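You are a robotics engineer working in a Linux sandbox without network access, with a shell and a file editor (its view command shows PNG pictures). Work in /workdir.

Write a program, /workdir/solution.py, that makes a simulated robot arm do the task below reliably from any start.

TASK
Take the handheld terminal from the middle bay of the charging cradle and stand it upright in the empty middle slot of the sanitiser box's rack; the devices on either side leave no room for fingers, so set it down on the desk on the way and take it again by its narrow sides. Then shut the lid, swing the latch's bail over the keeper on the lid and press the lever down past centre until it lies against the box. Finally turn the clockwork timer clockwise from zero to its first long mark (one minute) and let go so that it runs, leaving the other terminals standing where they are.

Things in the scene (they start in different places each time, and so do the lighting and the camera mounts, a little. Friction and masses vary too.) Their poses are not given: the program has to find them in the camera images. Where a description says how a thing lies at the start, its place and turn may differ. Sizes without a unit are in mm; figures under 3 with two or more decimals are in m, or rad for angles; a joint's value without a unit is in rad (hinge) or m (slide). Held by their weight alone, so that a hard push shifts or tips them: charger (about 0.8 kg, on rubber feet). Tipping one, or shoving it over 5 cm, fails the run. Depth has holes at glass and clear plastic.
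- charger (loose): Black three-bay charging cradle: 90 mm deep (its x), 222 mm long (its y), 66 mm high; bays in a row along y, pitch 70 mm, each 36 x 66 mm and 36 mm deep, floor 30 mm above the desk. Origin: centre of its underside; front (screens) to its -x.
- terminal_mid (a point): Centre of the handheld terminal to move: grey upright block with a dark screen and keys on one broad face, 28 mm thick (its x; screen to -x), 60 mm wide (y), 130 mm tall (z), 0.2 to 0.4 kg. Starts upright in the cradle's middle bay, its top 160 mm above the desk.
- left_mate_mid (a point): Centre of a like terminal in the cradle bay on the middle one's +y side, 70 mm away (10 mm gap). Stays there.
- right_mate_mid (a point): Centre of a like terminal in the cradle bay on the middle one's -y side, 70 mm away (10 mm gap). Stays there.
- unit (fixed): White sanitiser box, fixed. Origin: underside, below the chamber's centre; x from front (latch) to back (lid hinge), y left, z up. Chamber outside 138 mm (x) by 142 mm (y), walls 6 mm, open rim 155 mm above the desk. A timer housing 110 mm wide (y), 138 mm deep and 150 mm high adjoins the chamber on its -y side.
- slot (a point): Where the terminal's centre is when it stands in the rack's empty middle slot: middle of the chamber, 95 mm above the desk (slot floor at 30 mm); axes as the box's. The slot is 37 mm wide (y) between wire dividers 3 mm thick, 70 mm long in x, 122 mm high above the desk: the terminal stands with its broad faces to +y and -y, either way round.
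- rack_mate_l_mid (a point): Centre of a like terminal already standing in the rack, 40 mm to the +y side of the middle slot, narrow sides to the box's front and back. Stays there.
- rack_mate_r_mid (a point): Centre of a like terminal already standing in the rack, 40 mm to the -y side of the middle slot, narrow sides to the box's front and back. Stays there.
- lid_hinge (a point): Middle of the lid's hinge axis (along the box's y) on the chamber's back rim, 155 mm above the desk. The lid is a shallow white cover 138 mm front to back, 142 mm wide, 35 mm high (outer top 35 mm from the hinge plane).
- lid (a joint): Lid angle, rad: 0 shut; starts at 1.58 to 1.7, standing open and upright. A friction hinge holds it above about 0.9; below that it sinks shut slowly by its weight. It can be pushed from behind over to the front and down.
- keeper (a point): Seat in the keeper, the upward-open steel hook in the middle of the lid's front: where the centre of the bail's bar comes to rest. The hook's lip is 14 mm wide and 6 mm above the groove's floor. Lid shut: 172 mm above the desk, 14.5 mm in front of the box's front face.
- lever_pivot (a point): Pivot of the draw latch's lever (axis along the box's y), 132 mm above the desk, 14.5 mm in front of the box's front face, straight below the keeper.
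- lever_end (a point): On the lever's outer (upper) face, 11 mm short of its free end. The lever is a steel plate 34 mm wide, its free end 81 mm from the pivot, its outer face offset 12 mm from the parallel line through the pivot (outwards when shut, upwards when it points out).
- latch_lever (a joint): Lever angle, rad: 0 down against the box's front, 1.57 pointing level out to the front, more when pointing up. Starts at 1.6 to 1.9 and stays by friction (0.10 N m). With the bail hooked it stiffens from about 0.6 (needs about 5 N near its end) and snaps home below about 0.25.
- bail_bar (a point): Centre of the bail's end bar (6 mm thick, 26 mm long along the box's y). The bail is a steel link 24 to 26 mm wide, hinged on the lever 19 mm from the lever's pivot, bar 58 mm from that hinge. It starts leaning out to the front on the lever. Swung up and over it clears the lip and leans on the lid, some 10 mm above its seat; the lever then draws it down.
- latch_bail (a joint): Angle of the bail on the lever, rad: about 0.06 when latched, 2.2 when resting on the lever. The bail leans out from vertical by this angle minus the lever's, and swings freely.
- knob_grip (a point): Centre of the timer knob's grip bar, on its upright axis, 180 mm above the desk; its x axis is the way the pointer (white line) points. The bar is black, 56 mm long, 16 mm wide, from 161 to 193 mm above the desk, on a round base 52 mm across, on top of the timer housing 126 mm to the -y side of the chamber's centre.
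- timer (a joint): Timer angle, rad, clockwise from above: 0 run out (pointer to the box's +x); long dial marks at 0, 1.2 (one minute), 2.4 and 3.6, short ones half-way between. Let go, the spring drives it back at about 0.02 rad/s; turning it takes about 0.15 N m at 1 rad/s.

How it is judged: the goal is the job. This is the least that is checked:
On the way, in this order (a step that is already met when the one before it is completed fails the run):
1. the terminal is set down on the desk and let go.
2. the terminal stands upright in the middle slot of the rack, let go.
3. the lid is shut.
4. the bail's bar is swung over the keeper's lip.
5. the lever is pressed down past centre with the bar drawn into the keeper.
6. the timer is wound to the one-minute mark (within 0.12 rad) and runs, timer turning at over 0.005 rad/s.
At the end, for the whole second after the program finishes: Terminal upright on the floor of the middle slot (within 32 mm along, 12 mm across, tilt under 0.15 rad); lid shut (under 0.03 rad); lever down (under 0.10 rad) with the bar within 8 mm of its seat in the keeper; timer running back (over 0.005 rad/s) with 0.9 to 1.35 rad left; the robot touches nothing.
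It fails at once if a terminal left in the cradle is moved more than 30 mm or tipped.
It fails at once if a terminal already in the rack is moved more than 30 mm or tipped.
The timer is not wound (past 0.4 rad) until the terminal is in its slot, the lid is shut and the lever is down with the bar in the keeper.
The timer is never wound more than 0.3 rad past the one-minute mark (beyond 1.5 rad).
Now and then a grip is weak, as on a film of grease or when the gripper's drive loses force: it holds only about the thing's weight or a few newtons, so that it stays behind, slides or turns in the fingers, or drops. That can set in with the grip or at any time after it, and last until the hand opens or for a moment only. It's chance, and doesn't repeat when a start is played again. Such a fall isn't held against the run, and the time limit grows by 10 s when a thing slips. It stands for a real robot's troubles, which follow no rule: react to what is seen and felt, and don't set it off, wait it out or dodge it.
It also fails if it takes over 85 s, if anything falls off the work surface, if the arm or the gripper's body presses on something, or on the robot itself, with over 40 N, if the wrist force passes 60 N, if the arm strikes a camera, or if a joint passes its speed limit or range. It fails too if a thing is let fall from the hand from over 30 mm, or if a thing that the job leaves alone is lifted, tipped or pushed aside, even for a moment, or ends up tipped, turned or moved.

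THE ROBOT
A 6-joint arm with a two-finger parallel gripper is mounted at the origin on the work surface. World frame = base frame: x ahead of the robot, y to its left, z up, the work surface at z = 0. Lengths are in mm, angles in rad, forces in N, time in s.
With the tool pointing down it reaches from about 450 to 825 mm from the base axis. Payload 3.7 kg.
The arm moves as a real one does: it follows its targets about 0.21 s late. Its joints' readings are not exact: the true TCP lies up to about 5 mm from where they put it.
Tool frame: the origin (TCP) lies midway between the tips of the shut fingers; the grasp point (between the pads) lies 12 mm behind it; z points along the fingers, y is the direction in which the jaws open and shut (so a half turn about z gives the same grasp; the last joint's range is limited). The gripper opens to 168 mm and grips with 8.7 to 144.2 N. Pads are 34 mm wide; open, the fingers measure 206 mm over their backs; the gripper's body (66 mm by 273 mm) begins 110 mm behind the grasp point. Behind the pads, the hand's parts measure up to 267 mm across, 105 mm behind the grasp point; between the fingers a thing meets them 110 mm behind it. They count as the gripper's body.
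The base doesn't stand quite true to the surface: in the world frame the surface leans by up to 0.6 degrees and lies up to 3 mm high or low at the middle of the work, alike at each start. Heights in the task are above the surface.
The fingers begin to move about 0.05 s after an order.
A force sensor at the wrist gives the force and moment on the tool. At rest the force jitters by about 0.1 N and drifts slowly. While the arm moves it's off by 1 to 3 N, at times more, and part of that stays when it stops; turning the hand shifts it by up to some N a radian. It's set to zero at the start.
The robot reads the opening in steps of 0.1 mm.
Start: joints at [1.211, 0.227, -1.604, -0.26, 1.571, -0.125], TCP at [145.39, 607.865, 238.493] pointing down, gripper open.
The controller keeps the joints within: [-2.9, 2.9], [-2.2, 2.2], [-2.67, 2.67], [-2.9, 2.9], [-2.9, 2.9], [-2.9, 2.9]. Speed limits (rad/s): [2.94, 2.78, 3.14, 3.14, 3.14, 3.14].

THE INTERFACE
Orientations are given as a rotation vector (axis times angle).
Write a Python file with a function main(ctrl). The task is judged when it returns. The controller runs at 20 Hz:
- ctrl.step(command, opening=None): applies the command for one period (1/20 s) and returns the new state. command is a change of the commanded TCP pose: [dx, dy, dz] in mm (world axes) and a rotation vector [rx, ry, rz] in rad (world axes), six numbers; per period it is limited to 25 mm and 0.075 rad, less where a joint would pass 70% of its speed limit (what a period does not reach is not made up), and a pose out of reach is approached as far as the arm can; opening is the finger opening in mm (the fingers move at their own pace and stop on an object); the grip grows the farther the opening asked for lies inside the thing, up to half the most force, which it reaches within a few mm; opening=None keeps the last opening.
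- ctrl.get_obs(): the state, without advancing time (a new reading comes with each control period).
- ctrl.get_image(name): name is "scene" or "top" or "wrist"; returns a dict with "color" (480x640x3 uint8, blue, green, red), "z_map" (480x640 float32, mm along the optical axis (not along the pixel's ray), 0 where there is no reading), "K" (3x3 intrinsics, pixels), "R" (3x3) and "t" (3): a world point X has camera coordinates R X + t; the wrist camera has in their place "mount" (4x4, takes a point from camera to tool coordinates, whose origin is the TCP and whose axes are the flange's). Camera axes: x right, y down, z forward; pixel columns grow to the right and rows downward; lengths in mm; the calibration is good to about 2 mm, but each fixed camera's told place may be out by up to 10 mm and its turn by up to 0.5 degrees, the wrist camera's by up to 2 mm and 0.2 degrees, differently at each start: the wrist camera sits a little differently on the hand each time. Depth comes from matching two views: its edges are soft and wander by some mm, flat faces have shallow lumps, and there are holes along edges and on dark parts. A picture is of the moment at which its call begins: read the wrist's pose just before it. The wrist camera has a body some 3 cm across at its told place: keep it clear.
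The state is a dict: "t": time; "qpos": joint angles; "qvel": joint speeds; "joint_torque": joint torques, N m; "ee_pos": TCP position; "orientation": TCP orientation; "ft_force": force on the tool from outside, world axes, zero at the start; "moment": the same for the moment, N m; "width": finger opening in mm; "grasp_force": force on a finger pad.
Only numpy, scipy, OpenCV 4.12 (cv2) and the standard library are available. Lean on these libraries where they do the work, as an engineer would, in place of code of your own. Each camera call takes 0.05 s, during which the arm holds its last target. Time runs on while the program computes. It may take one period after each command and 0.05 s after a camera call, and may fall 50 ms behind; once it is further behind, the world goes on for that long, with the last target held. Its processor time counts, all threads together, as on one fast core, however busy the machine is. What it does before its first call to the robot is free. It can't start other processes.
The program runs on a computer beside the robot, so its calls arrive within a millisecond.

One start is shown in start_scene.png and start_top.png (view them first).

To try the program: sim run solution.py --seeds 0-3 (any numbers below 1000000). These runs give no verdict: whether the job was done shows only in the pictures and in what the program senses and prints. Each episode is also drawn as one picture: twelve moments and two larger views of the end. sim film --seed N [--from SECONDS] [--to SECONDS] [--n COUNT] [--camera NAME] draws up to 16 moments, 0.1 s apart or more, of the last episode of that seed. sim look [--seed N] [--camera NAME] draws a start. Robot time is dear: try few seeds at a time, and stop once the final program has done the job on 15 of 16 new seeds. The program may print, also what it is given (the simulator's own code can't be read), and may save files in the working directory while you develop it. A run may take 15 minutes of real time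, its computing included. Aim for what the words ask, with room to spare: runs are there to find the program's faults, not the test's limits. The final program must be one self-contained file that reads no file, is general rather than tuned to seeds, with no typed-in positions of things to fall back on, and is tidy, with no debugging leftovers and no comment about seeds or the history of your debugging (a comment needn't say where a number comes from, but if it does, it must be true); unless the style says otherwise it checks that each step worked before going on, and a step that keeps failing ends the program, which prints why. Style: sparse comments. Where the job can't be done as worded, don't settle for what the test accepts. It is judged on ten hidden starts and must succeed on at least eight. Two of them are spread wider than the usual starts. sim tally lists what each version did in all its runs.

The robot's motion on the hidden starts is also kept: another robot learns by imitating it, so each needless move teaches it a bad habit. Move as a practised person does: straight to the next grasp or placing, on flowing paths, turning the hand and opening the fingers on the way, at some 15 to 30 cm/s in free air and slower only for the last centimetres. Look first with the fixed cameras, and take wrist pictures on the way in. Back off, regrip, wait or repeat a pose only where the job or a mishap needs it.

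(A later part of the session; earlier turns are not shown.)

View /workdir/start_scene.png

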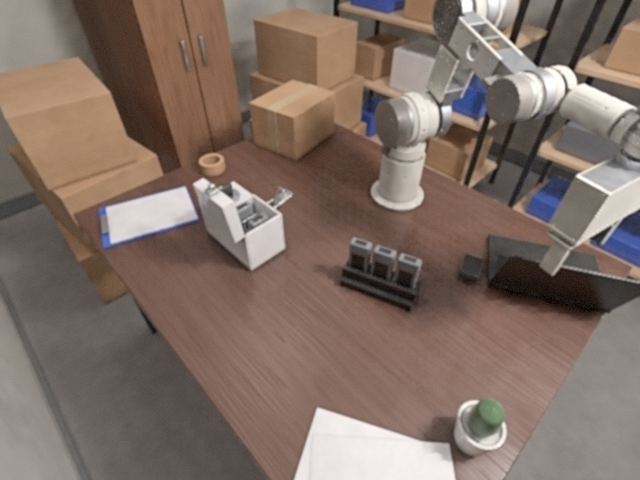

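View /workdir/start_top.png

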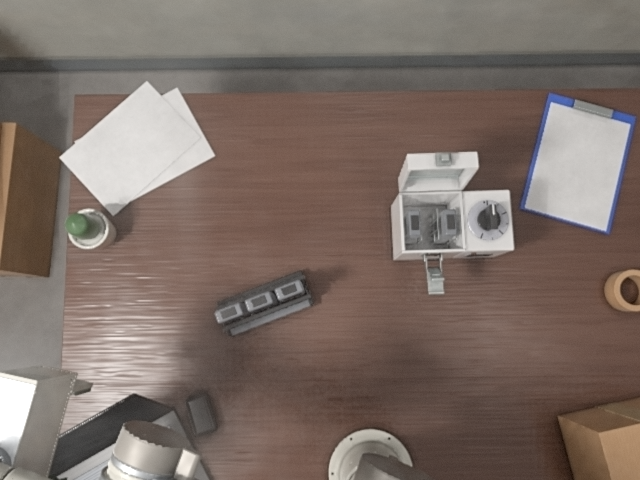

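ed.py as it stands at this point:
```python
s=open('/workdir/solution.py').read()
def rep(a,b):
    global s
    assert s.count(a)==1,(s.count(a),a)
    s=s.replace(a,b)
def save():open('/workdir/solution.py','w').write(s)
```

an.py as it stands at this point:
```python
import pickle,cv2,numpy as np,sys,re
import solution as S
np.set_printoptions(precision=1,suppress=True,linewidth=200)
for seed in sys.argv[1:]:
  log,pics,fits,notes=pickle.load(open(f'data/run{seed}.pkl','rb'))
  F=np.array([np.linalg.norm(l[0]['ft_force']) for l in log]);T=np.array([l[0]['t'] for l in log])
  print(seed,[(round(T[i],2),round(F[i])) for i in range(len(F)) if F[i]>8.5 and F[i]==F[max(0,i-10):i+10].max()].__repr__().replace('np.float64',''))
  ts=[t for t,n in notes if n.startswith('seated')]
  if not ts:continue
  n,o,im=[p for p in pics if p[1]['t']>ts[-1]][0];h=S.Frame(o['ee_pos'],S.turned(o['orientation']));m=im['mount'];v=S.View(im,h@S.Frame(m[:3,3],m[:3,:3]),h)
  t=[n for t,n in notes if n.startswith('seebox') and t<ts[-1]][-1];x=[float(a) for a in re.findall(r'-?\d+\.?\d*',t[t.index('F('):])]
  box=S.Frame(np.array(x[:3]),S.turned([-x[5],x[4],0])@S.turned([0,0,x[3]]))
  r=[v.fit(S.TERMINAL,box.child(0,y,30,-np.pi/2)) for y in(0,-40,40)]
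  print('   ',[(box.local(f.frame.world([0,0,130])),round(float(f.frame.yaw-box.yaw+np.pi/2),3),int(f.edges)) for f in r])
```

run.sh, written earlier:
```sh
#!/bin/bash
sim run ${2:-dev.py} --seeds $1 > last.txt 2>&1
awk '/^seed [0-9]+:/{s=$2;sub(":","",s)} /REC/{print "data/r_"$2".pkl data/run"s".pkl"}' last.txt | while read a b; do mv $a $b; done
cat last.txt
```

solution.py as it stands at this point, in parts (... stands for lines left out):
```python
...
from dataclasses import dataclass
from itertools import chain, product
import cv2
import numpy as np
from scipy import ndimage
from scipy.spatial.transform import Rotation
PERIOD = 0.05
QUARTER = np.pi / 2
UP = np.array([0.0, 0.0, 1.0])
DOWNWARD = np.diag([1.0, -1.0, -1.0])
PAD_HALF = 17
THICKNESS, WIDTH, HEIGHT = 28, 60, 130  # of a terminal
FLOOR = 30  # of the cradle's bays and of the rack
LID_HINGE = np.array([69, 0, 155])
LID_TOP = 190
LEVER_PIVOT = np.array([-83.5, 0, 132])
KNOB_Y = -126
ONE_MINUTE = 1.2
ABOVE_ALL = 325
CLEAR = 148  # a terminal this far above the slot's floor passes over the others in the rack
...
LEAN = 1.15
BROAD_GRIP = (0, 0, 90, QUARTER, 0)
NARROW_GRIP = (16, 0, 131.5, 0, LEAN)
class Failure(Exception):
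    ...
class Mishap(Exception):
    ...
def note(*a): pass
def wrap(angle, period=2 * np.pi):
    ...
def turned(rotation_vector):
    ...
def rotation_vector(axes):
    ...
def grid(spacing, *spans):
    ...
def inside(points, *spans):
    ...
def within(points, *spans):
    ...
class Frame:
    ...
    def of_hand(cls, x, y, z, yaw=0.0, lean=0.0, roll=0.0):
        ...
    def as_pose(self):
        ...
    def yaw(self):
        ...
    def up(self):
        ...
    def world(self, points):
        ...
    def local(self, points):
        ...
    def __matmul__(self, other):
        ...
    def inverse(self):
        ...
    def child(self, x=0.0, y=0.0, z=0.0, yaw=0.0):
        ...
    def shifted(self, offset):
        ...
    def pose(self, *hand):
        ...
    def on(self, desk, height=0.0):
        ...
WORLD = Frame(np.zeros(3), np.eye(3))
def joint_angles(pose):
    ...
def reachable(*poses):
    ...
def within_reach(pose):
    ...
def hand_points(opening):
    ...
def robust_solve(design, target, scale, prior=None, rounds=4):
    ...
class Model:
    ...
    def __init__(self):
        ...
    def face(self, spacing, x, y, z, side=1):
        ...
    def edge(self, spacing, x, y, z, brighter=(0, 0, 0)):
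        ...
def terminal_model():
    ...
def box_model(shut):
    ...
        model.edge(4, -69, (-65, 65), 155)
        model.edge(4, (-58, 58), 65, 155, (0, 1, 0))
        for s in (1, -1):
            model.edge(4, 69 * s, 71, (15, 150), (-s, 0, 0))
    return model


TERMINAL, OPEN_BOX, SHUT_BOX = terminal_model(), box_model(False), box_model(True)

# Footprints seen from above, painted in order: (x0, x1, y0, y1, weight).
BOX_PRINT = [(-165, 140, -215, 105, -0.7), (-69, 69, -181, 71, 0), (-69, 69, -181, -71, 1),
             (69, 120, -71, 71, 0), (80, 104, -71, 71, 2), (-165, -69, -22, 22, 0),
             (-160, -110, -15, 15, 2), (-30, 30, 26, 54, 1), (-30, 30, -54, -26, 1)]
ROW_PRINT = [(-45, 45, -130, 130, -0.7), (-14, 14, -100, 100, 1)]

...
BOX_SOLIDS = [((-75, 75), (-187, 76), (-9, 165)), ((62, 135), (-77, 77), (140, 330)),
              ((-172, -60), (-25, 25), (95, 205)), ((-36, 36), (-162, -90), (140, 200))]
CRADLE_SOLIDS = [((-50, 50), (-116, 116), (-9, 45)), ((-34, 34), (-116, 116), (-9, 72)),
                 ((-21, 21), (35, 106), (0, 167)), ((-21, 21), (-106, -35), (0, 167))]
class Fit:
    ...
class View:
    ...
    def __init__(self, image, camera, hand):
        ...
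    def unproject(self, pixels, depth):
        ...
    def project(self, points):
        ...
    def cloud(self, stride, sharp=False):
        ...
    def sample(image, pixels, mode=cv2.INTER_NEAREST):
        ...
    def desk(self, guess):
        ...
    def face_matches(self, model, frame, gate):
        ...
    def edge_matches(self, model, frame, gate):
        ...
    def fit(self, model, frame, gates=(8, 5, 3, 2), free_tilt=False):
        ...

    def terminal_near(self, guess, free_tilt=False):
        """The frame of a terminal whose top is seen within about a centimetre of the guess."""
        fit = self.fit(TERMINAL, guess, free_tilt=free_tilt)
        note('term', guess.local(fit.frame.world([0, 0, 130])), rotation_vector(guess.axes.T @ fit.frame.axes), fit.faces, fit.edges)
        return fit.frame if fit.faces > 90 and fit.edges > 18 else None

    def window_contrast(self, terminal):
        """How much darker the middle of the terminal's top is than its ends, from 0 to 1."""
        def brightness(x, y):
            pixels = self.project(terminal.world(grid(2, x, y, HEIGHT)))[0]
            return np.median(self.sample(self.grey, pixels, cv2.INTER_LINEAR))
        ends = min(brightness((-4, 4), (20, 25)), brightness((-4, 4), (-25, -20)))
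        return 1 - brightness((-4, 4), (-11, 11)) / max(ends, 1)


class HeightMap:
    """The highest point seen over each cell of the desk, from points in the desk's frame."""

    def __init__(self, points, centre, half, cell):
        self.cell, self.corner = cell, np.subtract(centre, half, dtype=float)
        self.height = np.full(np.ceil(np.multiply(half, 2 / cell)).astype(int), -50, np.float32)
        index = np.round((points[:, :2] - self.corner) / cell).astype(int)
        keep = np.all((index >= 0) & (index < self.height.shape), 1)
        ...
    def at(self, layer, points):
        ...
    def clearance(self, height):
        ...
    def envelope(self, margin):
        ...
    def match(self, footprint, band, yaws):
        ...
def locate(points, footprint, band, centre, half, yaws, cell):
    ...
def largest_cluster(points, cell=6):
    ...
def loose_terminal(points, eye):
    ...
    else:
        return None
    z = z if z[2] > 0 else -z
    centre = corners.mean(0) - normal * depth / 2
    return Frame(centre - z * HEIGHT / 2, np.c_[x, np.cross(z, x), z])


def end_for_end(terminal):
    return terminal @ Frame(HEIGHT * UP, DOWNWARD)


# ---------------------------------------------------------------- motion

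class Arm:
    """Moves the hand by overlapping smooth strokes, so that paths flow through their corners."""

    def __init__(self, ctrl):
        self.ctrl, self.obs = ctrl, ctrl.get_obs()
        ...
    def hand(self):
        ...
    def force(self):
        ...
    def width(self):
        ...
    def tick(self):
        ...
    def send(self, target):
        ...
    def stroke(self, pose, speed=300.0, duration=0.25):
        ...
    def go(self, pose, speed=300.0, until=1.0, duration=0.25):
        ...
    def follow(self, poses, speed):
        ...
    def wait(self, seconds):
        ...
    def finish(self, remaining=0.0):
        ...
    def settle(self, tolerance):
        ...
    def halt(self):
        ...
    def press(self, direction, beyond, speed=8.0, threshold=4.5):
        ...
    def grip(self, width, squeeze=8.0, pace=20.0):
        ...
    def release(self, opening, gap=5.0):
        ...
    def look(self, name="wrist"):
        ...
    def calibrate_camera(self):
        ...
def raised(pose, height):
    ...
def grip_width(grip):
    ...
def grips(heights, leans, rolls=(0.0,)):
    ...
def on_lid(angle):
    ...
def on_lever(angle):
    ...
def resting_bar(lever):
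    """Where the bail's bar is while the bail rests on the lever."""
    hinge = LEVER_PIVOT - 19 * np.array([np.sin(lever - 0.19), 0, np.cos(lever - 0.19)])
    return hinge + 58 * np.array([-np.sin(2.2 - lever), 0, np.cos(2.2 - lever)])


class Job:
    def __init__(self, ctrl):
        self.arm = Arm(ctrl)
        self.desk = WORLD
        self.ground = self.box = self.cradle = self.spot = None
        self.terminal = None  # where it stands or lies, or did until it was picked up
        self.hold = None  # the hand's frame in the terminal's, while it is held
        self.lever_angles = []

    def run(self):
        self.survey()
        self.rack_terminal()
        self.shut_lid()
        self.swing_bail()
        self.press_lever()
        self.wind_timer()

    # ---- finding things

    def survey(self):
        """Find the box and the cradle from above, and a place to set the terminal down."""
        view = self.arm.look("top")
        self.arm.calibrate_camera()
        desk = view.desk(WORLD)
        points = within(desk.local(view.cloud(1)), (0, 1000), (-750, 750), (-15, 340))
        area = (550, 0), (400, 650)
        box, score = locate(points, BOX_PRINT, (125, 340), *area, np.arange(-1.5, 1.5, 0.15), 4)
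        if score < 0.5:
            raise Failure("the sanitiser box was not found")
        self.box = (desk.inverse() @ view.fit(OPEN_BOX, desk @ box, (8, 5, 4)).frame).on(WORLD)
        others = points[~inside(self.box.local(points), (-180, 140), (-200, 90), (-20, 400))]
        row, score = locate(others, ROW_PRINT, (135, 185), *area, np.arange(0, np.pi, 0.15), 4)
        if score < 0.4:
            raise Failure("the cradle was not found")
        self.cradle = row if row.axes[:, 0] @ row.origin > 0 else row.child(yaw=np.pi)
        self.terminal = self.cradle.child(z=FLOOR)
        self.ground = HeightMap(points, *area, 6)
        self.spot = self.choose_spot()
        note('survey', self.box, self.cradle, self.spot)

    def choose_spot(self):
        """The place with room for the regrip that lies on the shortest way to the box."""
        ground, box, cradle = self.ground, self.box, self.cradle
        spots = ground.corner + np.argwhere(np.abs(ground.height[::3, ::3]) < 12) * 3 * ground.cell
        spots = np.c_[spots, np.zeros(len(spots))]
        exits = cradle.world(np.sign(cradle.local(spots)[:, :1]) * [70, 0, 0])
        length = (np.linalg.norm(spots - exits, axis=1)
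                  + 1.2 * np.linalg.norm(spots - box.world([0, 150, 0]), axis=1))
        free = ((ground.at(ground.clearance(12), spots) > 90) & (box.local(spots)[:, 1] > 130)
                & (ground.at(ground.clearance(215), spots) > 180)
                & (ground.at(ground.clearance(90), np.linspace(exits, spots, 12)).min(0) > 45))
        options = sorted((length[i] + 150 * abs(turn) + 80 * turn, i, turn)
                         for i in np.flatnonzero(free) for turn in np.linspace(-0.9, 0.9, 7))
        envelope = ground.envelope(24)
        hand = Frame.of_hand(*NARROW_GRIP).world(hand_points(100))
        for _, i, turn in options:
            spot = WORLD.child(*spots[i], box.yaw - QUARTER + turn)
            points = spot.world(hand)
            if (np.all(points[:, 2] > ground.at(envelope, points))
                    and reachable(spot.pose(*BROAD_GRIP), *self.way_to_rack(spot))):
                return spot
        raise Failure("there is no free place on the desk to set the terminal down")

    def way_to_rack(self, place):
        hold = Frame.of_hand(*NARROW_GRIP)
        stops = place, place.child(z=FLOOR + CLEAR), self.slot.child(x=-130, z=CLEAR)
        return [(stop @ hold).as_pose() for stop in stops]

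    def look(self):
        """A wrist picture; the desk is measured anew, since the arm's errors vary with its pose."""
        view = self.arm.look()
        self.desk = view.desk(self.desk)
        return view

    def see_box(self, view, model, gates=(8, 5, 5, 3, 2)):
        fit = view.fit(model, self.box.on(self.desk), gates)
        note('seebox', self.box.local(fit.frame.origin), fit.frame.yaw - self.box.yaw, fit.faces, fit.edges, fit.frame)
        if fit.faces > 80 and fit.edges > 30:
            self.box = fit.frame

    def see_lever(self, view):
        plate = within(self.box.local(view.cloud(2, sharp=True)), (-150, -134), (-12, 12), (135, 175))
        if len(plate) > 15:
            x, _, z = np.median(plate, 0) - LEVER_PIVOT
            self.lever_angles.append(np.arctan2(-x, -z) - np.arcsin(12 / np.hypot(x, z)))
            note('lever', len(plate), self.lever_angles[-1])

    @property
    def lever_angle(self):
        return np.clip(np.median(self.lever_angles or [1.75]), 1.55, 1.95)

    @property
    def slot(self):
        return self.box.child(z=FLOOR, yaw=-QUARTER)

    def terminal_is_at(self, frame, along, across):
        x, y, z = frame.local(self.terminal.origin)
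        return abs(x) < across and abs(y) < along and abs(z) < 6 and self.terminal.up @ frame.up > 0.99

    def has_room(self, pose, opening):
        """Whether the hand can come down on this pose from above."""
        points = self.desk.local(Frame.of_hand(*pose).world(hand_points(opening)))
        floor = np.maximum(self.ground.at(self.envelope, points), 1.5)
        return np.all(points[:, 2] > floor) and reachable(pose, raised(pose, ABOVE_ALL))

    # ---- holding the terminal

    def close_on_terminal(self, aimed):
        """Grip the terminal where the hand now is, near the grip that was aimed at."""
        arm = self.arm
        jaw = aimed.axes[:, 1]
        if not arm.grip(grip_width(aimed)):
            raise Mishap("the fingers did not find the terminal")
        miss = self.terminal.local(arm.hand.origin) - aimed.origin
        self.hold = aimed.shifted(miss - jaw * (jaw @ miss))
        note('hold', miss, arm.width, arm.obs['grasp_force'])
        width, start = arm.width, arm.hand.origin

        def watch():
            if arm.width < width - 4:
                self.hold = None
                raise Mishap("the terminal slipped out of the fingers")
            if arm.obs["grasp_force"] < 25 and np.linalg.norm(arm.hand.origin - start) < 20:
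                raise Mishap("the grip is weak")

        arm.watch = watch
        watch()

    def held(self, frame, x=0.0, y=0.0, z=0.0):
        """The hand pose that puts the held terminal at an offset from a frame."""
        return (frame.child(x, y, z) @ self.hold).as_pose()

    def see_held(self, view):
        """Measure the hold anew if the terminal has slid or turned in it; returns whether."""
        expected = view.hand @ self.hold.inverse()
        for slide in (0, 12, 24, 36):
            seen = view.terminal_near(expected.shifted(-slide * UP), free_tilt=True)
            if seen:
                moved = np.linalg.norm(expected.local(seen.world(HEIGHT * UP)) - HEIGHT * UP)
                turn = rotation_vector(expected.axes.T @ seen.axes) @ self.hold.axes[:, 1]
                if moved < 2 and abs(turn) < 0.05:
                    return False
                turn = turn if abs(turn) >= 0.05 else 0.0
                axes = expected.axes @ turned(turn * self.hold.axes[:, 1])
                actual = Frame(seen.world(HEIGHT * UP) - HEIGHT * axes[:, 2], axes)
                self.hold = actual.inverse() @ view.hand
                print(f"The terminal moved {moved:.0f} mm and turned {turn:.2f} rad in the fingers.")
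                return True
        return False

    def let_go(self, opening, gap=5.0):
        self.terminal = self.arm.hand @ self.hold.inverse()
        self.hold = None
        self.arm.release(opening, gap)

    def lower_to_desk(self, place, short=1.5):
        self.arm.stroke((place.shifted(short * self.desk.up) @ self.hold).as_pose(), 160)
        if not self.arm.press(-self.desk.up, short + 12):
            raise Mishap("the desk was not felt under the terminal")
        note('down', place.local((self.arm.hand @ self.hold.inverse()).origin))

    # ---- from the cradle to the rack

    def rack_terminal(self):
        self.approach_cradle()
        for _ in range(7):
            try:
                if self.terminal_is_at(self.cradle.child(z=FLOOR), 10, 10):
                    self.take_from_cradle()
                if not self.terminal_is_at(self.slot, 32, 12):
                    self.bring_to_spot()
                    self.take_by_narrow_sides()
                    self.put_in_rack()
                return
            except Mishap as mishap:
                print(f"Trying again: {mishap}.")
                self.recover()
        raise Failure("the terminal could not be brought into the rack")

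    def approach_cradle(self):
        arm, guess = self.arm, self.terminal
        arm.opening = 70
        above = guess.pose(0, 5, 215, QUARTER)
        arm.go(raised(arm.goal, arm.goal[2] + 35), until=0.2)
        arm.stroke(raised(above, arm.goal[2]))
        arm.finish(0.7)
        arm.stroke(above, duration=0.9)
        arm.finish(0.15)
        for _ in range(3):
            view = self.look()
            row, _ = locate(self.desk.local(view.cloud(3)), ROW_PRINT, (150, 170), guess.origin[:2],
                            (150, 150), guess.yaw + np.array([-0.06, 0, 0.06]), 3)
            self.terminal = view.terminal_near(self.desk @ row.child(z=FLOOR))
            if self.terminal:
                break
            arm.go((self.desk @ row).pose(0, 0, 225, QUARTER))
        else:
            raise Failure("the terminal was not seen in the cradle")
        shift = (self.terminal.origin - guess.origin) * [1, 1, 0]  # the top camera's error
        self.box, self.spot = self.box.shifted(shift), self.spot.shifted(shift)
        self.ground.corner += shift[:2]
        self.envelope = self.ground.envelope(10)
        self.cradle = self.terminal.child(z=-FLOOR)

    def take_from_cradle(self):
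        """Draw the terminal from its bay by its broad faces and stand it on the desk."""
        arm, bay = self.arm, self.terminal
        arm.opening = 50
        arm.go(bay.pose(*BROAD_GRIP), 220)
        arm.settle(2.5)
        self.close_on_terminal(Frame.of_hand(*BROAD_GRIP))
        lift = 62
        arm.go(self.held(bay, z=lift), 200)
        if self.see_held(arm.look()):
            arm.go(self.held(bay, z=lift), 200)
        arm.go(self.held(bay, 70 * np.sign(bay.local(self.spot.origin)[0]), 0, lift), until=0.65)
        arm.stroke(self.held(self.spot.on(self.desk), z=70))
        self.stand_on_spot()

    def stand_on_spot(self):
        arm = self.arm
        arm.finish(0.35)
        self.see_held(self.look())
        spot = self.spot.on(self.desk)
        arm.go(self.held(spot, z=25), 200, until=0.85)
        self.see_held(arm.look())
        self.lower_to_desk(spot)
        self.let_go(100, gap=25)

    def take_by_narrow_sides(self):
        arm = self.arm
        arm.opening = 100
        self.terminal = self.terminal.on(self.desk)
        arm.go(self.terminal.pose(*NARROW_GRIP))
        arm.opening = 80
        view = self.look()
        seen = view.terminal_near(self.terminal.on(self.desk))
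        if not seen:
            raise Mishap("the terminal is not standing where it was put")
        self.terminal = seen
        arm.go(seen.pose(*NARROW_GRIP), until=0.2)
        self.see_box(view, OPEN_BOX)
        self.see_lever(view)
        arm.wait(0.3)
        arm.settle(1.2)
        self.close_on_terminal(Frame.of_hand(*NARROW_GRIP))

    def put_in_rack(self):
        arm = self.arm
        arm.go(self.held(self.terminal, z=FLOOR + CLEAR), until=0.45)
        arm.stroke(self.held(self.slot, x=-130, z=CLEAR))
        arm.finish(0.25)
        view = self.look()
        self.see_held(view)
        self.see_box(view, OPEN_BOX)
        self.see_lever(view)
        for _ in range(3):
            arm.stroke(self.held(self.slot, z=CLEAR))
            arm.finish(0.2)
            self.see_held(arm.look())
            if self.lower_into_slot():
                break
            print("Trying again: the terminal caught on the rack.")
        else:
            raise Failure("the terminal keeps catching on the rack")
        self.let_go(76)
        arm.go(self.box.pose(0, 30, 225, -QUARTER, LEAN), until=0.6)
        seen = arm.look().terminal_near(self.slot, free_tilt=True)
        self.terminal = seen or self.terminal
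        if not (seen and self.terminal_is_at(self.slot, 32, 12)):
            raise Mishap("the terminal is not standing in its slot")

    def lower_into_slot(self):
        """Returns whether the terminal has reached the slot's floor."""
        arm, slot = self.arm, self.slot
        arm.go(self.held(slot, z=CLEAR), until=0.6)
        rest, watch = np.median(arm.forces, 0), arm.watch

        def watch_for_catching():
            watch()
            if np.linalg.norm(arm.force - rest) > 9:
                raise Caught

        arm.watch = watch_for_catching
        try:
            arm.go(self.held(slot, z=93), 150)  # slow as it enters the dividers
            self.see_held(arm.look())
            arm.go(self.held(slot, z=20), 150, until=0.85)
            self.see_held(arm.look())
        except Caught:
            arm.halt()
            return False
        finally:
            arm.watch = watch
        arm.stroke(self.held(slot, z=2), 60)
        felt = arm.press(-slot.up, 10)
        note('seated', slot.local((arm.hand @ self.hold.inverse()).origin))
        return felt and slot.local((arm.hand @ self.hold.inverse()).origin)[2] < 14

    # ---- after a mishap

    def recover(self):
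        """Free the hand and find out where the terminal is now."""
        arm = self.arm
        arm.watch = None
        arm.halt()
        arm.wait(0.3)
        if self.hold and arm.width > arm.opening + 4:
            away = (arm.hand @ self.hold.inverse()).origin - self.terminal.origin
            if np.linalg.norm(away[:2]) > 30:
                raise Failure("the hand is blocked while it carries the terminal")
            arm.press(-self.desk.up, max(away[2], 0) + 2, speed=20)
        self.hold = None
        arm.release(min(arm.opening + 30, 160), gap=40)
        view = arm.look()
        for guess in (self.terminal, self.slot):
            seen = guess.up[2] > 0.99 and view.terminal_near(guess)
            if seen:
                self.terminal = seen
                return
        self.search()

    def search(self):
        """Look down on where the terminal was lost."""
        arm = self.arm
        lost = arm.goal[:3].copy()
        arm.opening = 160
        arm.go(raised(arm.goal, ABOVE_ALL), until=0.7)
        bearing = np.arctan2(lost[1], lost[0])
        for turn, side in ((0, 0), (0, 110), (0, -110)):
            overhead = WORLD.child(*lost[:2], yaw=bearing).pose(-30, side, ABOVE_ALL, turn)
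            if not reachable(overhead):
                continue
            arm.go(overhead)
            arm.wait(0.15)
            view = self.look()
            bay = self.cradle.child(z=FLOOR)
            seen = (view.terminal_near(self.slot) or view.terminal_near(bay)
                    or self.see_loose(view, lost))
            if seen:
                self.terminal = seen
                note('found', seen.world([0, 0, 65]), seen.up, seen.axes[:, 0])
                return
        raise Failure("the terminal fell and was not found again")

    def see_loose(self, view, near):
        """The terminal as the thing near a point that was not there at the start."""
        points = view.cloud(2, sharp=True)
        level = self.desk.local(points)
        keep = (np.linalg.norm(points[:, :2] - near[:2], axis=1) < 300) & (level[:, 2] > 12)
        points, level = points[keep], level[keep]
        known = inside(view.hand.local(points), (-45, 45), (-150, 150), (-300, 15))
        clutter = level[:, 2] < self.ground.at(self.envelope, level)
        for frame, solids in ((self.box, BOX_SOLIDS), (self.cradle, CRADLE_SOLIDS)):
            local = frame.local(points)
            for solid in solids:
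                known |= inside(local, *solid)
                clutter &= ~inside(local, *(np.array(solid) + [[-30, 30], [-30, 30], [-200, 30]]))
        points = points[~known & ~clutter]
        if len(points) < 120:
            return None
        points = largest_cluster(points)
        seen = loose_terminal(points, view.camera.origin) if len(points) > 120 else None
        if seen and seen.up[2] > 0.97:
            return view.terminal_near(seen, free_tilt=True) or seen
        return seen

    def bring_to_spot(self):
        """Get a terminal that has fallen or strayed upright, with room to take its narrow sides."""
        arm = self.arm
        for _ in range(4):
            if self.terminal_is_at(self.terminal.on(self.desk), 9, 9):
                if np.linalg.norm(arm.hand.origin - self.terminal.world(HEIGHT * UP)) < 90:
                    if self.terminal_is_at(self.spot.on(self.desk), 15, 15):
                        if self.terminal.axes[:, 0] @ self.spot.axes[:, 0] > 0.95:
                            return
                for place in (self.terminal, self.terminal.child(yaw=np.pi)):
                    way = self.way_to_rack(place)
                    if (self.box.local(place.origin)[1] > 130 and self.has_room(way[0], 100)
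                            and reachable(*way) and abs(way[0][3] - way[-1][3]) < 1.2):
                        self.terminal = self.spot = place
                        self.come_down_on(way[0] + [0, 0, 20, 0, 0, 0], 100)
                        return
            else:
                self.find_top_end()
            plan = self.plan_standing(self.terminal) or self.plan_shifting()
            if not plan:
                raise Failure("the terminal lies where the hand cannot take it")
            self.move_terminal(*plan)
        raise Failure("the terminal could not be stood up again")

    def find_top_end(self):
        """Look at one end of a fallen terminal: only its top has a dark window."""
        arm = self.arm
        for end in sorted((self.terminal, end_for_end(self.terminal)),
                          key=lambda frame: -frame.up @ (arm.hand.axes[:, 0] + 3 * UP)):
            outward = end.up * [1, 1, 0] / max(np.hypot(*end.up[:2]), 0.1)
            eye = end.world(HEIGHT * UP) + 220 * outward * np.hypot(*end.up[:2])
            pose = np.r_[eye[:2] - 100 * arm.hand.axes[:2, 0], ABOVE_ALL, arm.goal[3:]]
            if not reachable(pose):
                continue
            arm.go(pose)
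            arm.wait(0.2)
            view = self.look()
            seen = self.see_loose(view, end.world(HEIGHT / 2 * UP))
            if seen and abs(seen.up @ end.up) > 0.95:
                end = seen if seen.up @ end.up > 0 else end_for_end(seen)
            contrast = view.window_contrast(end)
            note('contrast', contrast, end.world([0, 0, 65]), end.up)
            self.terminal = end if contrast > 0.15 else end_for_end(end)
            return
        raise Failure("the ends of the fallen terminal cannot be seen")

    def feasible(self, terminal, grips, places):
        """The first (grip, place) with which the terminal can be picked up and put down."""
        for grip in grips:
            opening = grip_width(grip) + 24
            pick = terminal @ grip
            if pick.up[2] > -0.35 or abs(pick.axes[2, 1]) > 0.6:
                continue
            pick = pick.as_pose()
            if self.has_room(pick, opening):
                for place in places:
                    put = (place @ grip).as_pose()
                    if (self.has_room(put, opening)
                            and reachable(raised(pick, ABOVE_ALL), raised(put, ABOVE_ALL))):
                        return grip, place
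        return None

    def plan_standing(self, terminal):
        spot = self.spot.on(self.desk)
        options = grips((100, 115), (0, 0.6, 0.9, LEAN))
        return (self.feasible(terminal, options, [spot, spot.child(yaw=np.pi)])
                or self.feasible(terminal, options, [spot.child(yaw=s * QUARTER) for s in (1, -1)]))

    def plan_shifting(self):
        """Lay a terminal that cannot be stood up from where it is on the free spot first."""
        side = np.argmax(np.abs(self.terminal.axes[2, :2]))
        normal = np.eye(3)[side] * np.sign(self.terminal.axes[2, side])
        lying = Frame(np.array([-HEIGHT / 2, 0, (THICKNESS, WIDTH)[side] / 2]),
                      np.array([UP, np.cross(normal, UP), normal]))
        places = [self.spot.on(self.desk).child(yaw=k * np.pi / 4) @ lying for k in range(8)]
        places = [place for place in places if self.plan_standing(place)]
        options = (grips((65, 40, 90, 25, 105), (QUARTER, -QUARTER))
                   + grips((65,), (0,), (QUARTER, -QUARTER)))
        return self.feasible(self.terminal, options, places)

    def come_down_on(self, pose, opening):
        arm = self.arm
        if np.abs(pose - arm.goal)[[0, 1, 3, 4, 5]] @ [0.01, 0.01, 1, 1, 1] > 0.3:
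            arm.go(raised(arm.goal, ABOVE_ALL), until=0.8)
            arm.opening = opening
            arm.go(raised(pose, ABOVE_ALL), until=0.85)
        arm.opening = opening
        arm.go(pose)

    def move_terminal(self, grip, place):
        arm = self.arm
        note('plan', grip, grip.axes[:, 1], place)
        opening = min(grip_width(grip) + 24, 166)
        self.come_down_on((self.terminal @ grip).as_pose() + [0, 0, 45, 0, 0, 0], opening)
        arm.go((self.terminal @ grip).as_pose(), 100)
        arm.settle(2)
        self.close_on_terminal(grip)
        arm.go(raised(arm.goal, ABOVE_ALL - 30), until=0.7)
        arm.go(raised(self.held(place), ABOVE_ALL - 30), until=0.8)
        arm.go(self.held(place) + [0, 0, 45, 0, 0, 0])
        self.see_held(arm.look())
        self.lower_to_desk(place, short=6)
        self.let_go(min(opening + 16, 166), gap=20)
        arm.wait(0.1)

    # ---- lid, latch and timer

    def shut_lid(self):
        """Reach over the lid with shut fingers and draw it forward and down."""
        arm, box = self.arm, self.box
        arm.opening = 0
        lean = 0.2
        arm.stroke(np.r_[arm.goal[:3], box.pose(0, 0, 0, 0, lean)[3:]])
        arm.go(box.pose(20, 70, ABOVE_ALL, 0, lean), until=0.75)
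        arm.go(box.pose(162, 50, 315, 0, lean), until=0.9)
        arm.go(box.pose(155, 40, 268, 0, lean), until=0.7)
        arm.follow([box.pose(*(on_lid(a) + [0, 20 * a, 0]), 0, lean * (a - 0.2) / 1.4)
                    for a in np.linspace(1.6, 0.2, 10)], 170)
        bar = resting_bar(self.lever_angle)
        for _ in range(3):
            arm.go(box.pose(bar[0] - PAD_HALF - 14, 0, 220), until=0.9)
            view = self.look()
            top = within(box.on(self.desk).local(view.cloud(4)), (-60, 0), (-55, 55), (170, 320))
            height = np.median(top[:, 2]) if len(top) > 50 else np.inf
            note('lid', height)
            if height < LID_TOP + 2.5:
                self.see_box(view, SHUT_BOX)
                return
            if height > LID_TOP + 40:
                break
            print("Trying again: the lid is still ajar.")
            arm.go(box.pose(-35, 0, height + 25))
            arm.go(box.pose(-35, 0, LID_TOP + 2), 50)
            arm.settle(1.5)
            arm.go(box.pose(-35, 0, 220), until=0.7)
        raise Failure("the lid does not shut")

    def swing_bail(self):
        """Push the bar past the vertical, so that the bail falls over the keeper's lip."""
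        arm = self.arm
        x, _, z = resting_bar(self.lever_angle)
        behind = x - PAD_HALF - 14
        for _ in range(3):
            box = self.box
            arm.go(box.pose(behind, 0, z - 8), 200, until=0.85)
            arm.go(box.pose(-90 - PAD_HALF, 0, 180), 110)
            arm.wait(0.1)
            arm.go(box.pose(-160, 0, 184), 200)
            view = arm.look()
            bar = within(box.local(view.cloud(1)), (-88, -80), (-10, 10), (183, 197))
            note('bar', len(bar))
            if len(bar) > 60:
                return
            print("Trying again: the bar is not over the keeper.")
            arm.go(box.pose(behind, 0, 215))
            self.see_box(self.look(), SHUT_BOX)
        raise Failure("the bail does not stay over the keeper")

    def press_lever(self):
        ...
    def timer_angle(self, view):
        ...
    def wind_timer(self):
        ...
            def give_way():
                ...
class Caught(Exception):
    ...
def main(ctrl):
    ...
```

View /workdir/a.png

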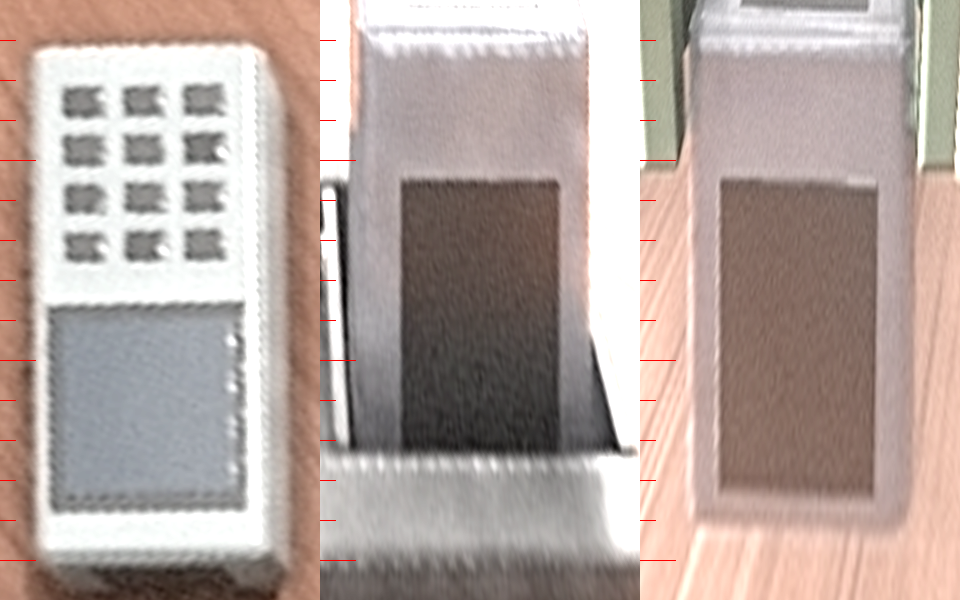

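```bash
cd /workdir; python3 - <<'E'
from ed import *
import ed
def cut(a,b,new):
    i=ed.s.index(a);j=ed.s.index(b,i);ed.s=ed.s[:i]+new+ed.s[j:]
cut("    def window_contrast","\nclass HeightMap",'''    def right_way_round(self, terminal):
        """The frame with its true top up, judged by the marks on a broad face; None if unclear."""
        sight = terminal.local(self.camera.origin) - HEIGHT / 2 * UP
        if abs(sight[0]) < 0.25 * np.linalg.norm(sight):
            return None
        z, y = np.mgrid[0:HEIGHT, -WIDTH // 2:WIDTH // 2] + 0.5
        points = np.stack([np.full_like(y, np.sign(sight[0]) * THICKNESS / 2), y, z], -1)
        pixels = self.project(terminal.world(points.reshape(-1, 3)))[0].reshape(HEIGHT, WIDTH, 2)
        face = self.sample(self.grey, pixels, cv2.INTER_LINEAR)
        kept, reversed_ = (max(cv2.matchTemplate(picture, marks, cv2.TM_CCOEFF_NORMED).max()
                               for marks in FACE_MARKS) for picture in (face, face[::-1].copy()))
        note('marks', kept, reversed_)
        if max(kept, reversed_) < 0.5 or abs(kept - reversed_) < 0.1:
            return None
        return terminal if kept > reversed_ else terminal @ Frame(HEIGHT * UP, DOWNWARD)

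''')
cut("def end_for_end","# ---------------------------------------------------------------- motion","")
rep('''TERMINAL, OPEN_BOX, SHUT_BOX = terminal_model(), box_model(False), box_model(True)
''','''def face_marks():
    """The terminal's front and back at 1 mm a pixel, bottom row first, without their borders."""
    front, back = np.ones((2, HEIGHT, WIDTH), np.float32)
    front[66:118, 6:54] = 0
    for z, y in product(range(11, 48, 12), range(10, 41, 15)):
        front[z:z + 8, y:y + 10] = 0
    back[15:95, 10:50] = 0
    return [cv2.GaussianBlur(face, (0, 0), 1.5)[6:-6, 5:-5].copy() for face in (front, back)]


TERMINAL, OPEN_BOX, SHUT_BOX = terminal_model(), box_model(False), box_model(True)
FACE_MARKS = face_marks()
''')
rep('''                    self.take_from_cradle()
                if not self.terminal_is_at(self.slot, 32, 12):
                    self.bring_to_spot()
                    self.take_by_narrow_sides()
                    self.put_in_rack()
                return
''','''                    self.take_from_cradle()
                elif self.terminal_is_at(self.slot, 32, 12):
                    return
                else:
                    self.bring_to_spot()
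                self.take_by_narrow_sides()
                self.put_in_rack()
                return
''')
cut("    def has_room","    # ---- holding",'''    def is_clear(self, poses, points):
        """Whether points in the tool frame stay above everything on the desk in all the poses."""
        points = self.desk.local(np.vstack([Frame.of_hand(*pose).world(points) for pose in poses]))
        return np.all(points[:, 2] > np.maximum(self.ground.at(self.envelope, points), 1.5))

    def has_room(self, pose, opening):
        """Whether the hand can come down on this pose from above."""
        return self.is_clear([pose], hand_points(opening)) and reachable(pose, raised(pose, ABOVE_ALL))

''')
cut("        view = arm.look()\n        for guess in (self.terminal, self.slot)","    def feasible",'''        view = arm.look()
        seen = self.terminal.up[2] > 0.99 and view.terminal_near(self.terminal)
        self.terminal = seen or self.see_in_slot(view) or self.search()

    def see_in_slot(self, view):
        found = (view.terminal_near(self.slot.child(y=y), free_tilt=True) for y in (0, 14, -14, 28, -28))
        return next(filter(None, found), None)

    def search(self):
        """Look down on where the terminal was lost, then on whatever is new on the desk."""
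        arm = self.arm
        arm.opening = 150
        arm.go(raised(arm.goal, ABOVE_ALL), until=0.7)
        place, heading, aside = arm.goal[:3].copy(), None, 0.0
        for attempt in range(4):
            bearing = np.arctan2(place[1], place[0])
            yaw = bearing if heading is None else bearing + wrap(heading - bearing, np.pi)
            above = WORLD.child(*place[:2], yaw=yaw)
            poses = [above.pose(x, side * aside, ABOVE_ALL) for x in (-50, -110, 10, 70)
                     for side in ((1, -1) if attempt % 2 else (-1, 1))]
            arm.go(next(filter(reachable, poses), arm.goal))
            arm.wait(0.15)
            view = self.look()
            seen = self.see_in_slot(view) or view.terminal_near(self.cradle.child(z=FLOOR))
            if seen:
                return seen
            points = self.new_thing(view)
            if points is None:
                points = self.new_thing(arm.look("top"), least=50)
                if points is None:
                    break
            place = points.mean(0)
            seen = loose_terminal(points, view.camera.origin)
            if seen and seen.up[2] > 0.97:
                seen = view.terminal_near(seen, free_tilt=True)
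            elif seen:
                heading = np.arctan2(seen.up[1], seen.up[0])
                aside = 210.0 if abs(seen.axes[2, 0]) < 0.3 else 0.0
                seen = view.right_way_round(seen)
            if seen:
                note('found', seen.world([0, 0, 65]), seen.up, seen.axes[:, 0])
                return seen
        raise Failure("the terminal fell and was not found again")

    def new_thing(self, view, least=120):
        """The points of the largest thing on the desk that was not there at the start."""
        points = view.cloud(2 if least > 100 else 1, sharp=True)
        level = view.desk(self.desk).local(points)
        keep = inside(level, (200, 900), (-600, 650), (14, 300))
        points, level = points[keep], level[keep]
        known = inside(view.hand.local(points), (-45, 45), (-150, 150), (-300, 15))
        clutter = level[:, 2] < self.ground.at(self.envelope, level)
        for frame, solids in ((self.box, BOX_SOLIDS), (self.cradle, CRADLE_SOLIDS)):
            local = frame.local(points)
            for solid in solids:
                known |= inside(local, *solid)
                clutter &= ~inside(local, *(np.array(solid) + [[-30, 30], [-30, 30], [-200, 30]]))
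        points = points[~known & ~clutter]
        points = largest_cluster(points) if len(points) else points
        return points if len(points) >= least else None

    def bring_to_spot(self):
        """Get a strayed terminal upright where it can be taken, and the fingers around it."""
        for _ in range(4):
            if self.terminal_is_at(self.terminal.on(self.desk), 9, 9):
                upright = self.terminal.on(self.desk)
                for place in (upright, upright.child(yaw=np.pi)):
                    way = self.way_to_rack(place)
                    if (self.box.local(place.origin)[1] > 115 and abs(way[0][3] - way[-1][3]) < 1.2
                            and self.has_room(way[0], 100) and reachable(*way)):
                        self.terminal = place
                        self.come_over(way[0], 100)
                        return
            plan = self.plan_standing(self.terminal) or self.plan_shifting()
            if not plan:
                raise Failure("the terminal lies where the hand cannot take it")
            self.move_terminal(*plan)
        raise Failure("the terminal could not be stood up again")

''')
rep("options = (grips((65, 40, 90, 25, 105), (QUARTER, -QUARTER))\n                   + grips((65,), (0,), (QUARTER, -QUARTER)))",
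"""across = [s * (QUARTER + slant) for slant in (0, 0.45, -0.45, 0.8, -0.8) for s in (1, -1)]
        options = (grips((65, 40, 90), across[:2]) + grips((65,), (0,), (QUARTER, -QUARTER))
                   + grips((25, 105), across))""")
cut("    def come_down_on","    # ---- lid, latch",'''    def come_over(self, pose, opening=None):
        """Cross to above a pose, no higher than the things on the way require."""
        arm = self.arm
        if np.abs(pose - arm.goal)[[0, 1, 3, 4, 5]] @ [0.01, 0.01, 1, 1, 1] > 0.3:
            points = hand_points(max(opening or 0, arm.width))
            if self.hold:
                around = grid(30, (-30, 30), (-45, 45), (-25, HEIGHT + 15))
                points = np.vstack([points, self.hold.local(around)])
            for height in (170, 240, ABOVE_ALL):
                start, end = (raised(p, max(p[2], height)) for p in (arm.goal, pose))
                if self.is_clear(np.linspace(start, end, 12), points):
                    break
            arm.go(start, until=0.9)
            arm.opening = opening or arm.opening
            arm.go(end, until=0.9)
        arm.opening = opening or arm.opening

    def move_terminal(self, grip, place):
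        arm = self.arm
        note('plan', grip, grip.axes[:, 1], place)
        opening = grip_width(grip) + 24
        pick = (self.terminal @ grip).as_pose()
        self.come_over(pick, opening)
        arm.go(raised(pick, pick[2] + 45), until=0.9)
        arm.go(pick, 100)
        arm.settle(2)
        self.close_on_terminal(grip)
        self.come_over(self.held(place))
        arm.go(self.held(place.shifted(45 * UP)))
        self.see_held(arm.look())
        self.lower_to_desk(place, short=6)
        self.let_go(min(opening + 16, 166), gap=20)

''')
rep('''        seen = arm.look().terminal_near(self.slot, free_tilt=True)
''','''        view = arm.look()
        self.see_lever(view)
        seen = self.see_in_slot(view)
''')
rep('''        arm.opening = 0
        lean = 0.2
''','''        if box.local(arm.goal[:3])[2] < 220:
            arm.go(box.pose(0, 30, 225, -QUARTER, LEAN), until=0.6)
        arm.opening = 0
        lean = 0.2
''')
rep('''        return np.clip(np.median(self.lever_angles or [1.75]), 1.55, 1.95)''','''        if not self.lever_angles:
            raise Failure("the latch's lever was not seen")
        return np.median(self.lever_angles)''')
rep('''        self.box = (desk.inverse() @ view.fit(OPEN_BOX, desk @ box, (8, 5, 4)).frame).on(WORLD)
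''','''        self.box = view.fit(OPEN_BOX, desk @ box, (8, 5, 4)).frame
        self.see_lever(view, stride=1)
        self.box = (desk.inverse() @ self.box).on(WORLD)
''')
rep('''    def see_lever(self, view):
        plate = within(self.box.local(view.cloud(2, sharp=True)), (-150, -134), (-12, 12), (135, 175))''','''    def see_lever(self, view, stride=2):
        points = self.box.local(view.cloud(stride, sharp=True))
        plate = within(points, (-150, -134), (-12, 12), (135, 175))''')
rep('''        self.stand_on_spot()

    def stand_on_spot(self):
        arm = self.arm
''','')
save()
E
echo '{"1ce941":[2,0.8],"f67c5d":[1,1.9],"53003a":[2,1.25]}' > cfg.json; ./run.sh 5-7 | grep -v ' term \|seebox'; python3 an.py 5 6 7
```

```text
seed 5: ran (17.21 s, 0.16 s of it while the program computed)
  peaks (forces smoothed over 0.04 s; joint_speed as a share of its limit): {'wrist_N': 10.22, 'joint_speed': 0.61}
  printed:
    0.00 lever 63 1.624
    0.00 survey F([ 590.1 -110.5    0. ],-0.084,[0. 0.]) F([458. 208.   0.],-0.100,[0. 0.]) F([672. 142.   0.],-1.355,[0. 0.])
    4.12 hold [0.753 0.679 2.051] 27.740 72.080
    7.32 down [-0.219  0.688  0.305]
    10.42 hold [-0.041 -0.167  0.414] 59.276 72.098
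    11.32 >>> The terminal moved 32 mm and turned 0.00 rad in the fingers.
    11.32 lever 66 1.628
    11.62 >>> Trying again: the terminal slipped out of the fingers.
    14.87 face 101.615 55.228 990
    14.87 marks 0.260 0.084
    15.72 face 123.374 55.096 1094
    15.72 marks 0.925 0.480
    15.72 found [760.46   22.242  19.419] [ 0.978 -0.21   0.011] [-0.014 -0.01   1.   ]
    15.91 >>> Stopped: the terminal lies where the hand cannot take it.
    REC 1ce941 15.9083
seed 6: ran (40.01 s, 0.11 s of it while the program computed)
  peaks (forces smoothed over 0.04 s; joint_speed as a share of its limit): {'wrist_N': 18.47, 'joint_speed': 0.56}
  printed:
    0.00 lever 49 1.736
    0.00 survey F([ 579.5 -155.5    0. ],-0.045,[0. 0.]) F([638. 282.   0.],0.250,[0. 0.]) F([510.  16.   0.],-1.915,[0. 0.])
    4.81 hold [0.293 0.204 0.863] 27.740 72.097
    7.16 >>> Trying again: the terminal slipped out of the fingers.
    8.96 face 52.230 22.369 284
    8.96 found [551.276 172.012  67.918] [-0.03   0.007  1.   ] [-0.87   0.492 -0.03 ]
    8.96 plan F([ 0.  0. 98.],0.000,[0. 0.]) [ 0. -1.  0.] F([515.3  22.9   0.8],-1.915,[-0.01  -0.009])
    12.96 hold [-0.384 -0.574  1.571] 59.714 72.098
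    19.71 down [-0.169  0.388  0.842]
    22.06 lever 63 1.725
    22.86 hold [-0.336  0.105  0.803] 59.276 72.096
    23.61 lever 55 1.736
    26.56 seated [ 0.065  0.181 -0.432]
    27.06 lever 124 1.727
    30.26 lid 190.373
    31.86 bar 225
    33.41 home 5.828
    34.21 latched 0 0
    34.86 knob 1942 [-0.082 -0.251] 0.010
    38.66 knob 1640 [-0.077 -1.216] 1.193
    38.66 >>> Done.
    REC f67c5d 38.6583
seed 7: ran (16.98 s, 0.08 s of it while the program computed)
  peaks (forces smoothed over 0.04 s; joint_speed as a share of its limit): {'wrist_N': 9.15, 'joint_speed': 0.58}
  printed:
    0.00 lever 79 1.768
    0.00 survey F([ 589.1 -100.8    0. ],-0.107,[0. 0.]) F([422. 362.   0.],0.500,[0. 0.]) F([510.  70.   0.],-1.678,[0. 0.])
    3.48 hold [0.954 0.312 1.923] 27.740 72.028
    7.63 down [-0.037  0.768  0.792]
    10.18 lever 88 1.744
    10.83 hold [-0.302  0.127  1.301] 59.276 72.042
    11.63 lever 29 1.731
    12.48 >>> Trying again: the terminal slipped out of the fingers.
    15.58 face 126.861 57.776 1097
    15.58 marks 0.426 0.944
    15.58 found [676.243 174.715  16.504] [-0.601 -0.799 -0.009] [ 0.008 -0.017  1.   ]
    15.68 >>> Stopped: the terminal lies where the hand cannot take it.
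    REC 53003a 15.6833
seed 5 drawn, picture: /workdir/pics/film_24_5.png
seed 6 drawn, picture: /workdir/pics/film_24_6.png
seed 7 drawn, picture: /workdir/pics/film_24_7.png
3 run
5 [((4.22), 11)]
6 [((19.76), 10), ((28.91), 9), ((36.81), 19)]
    [(array([ -0.2,   1.1, 160. ]), 0.003, 38), (array([  2.8, -39.5, 159.6]), -0.001, 38), (array([  1.8,  40.7, 160.3]), -0.002, 21)]
7 [((3.53), 9), ((7.68), 11)]
```

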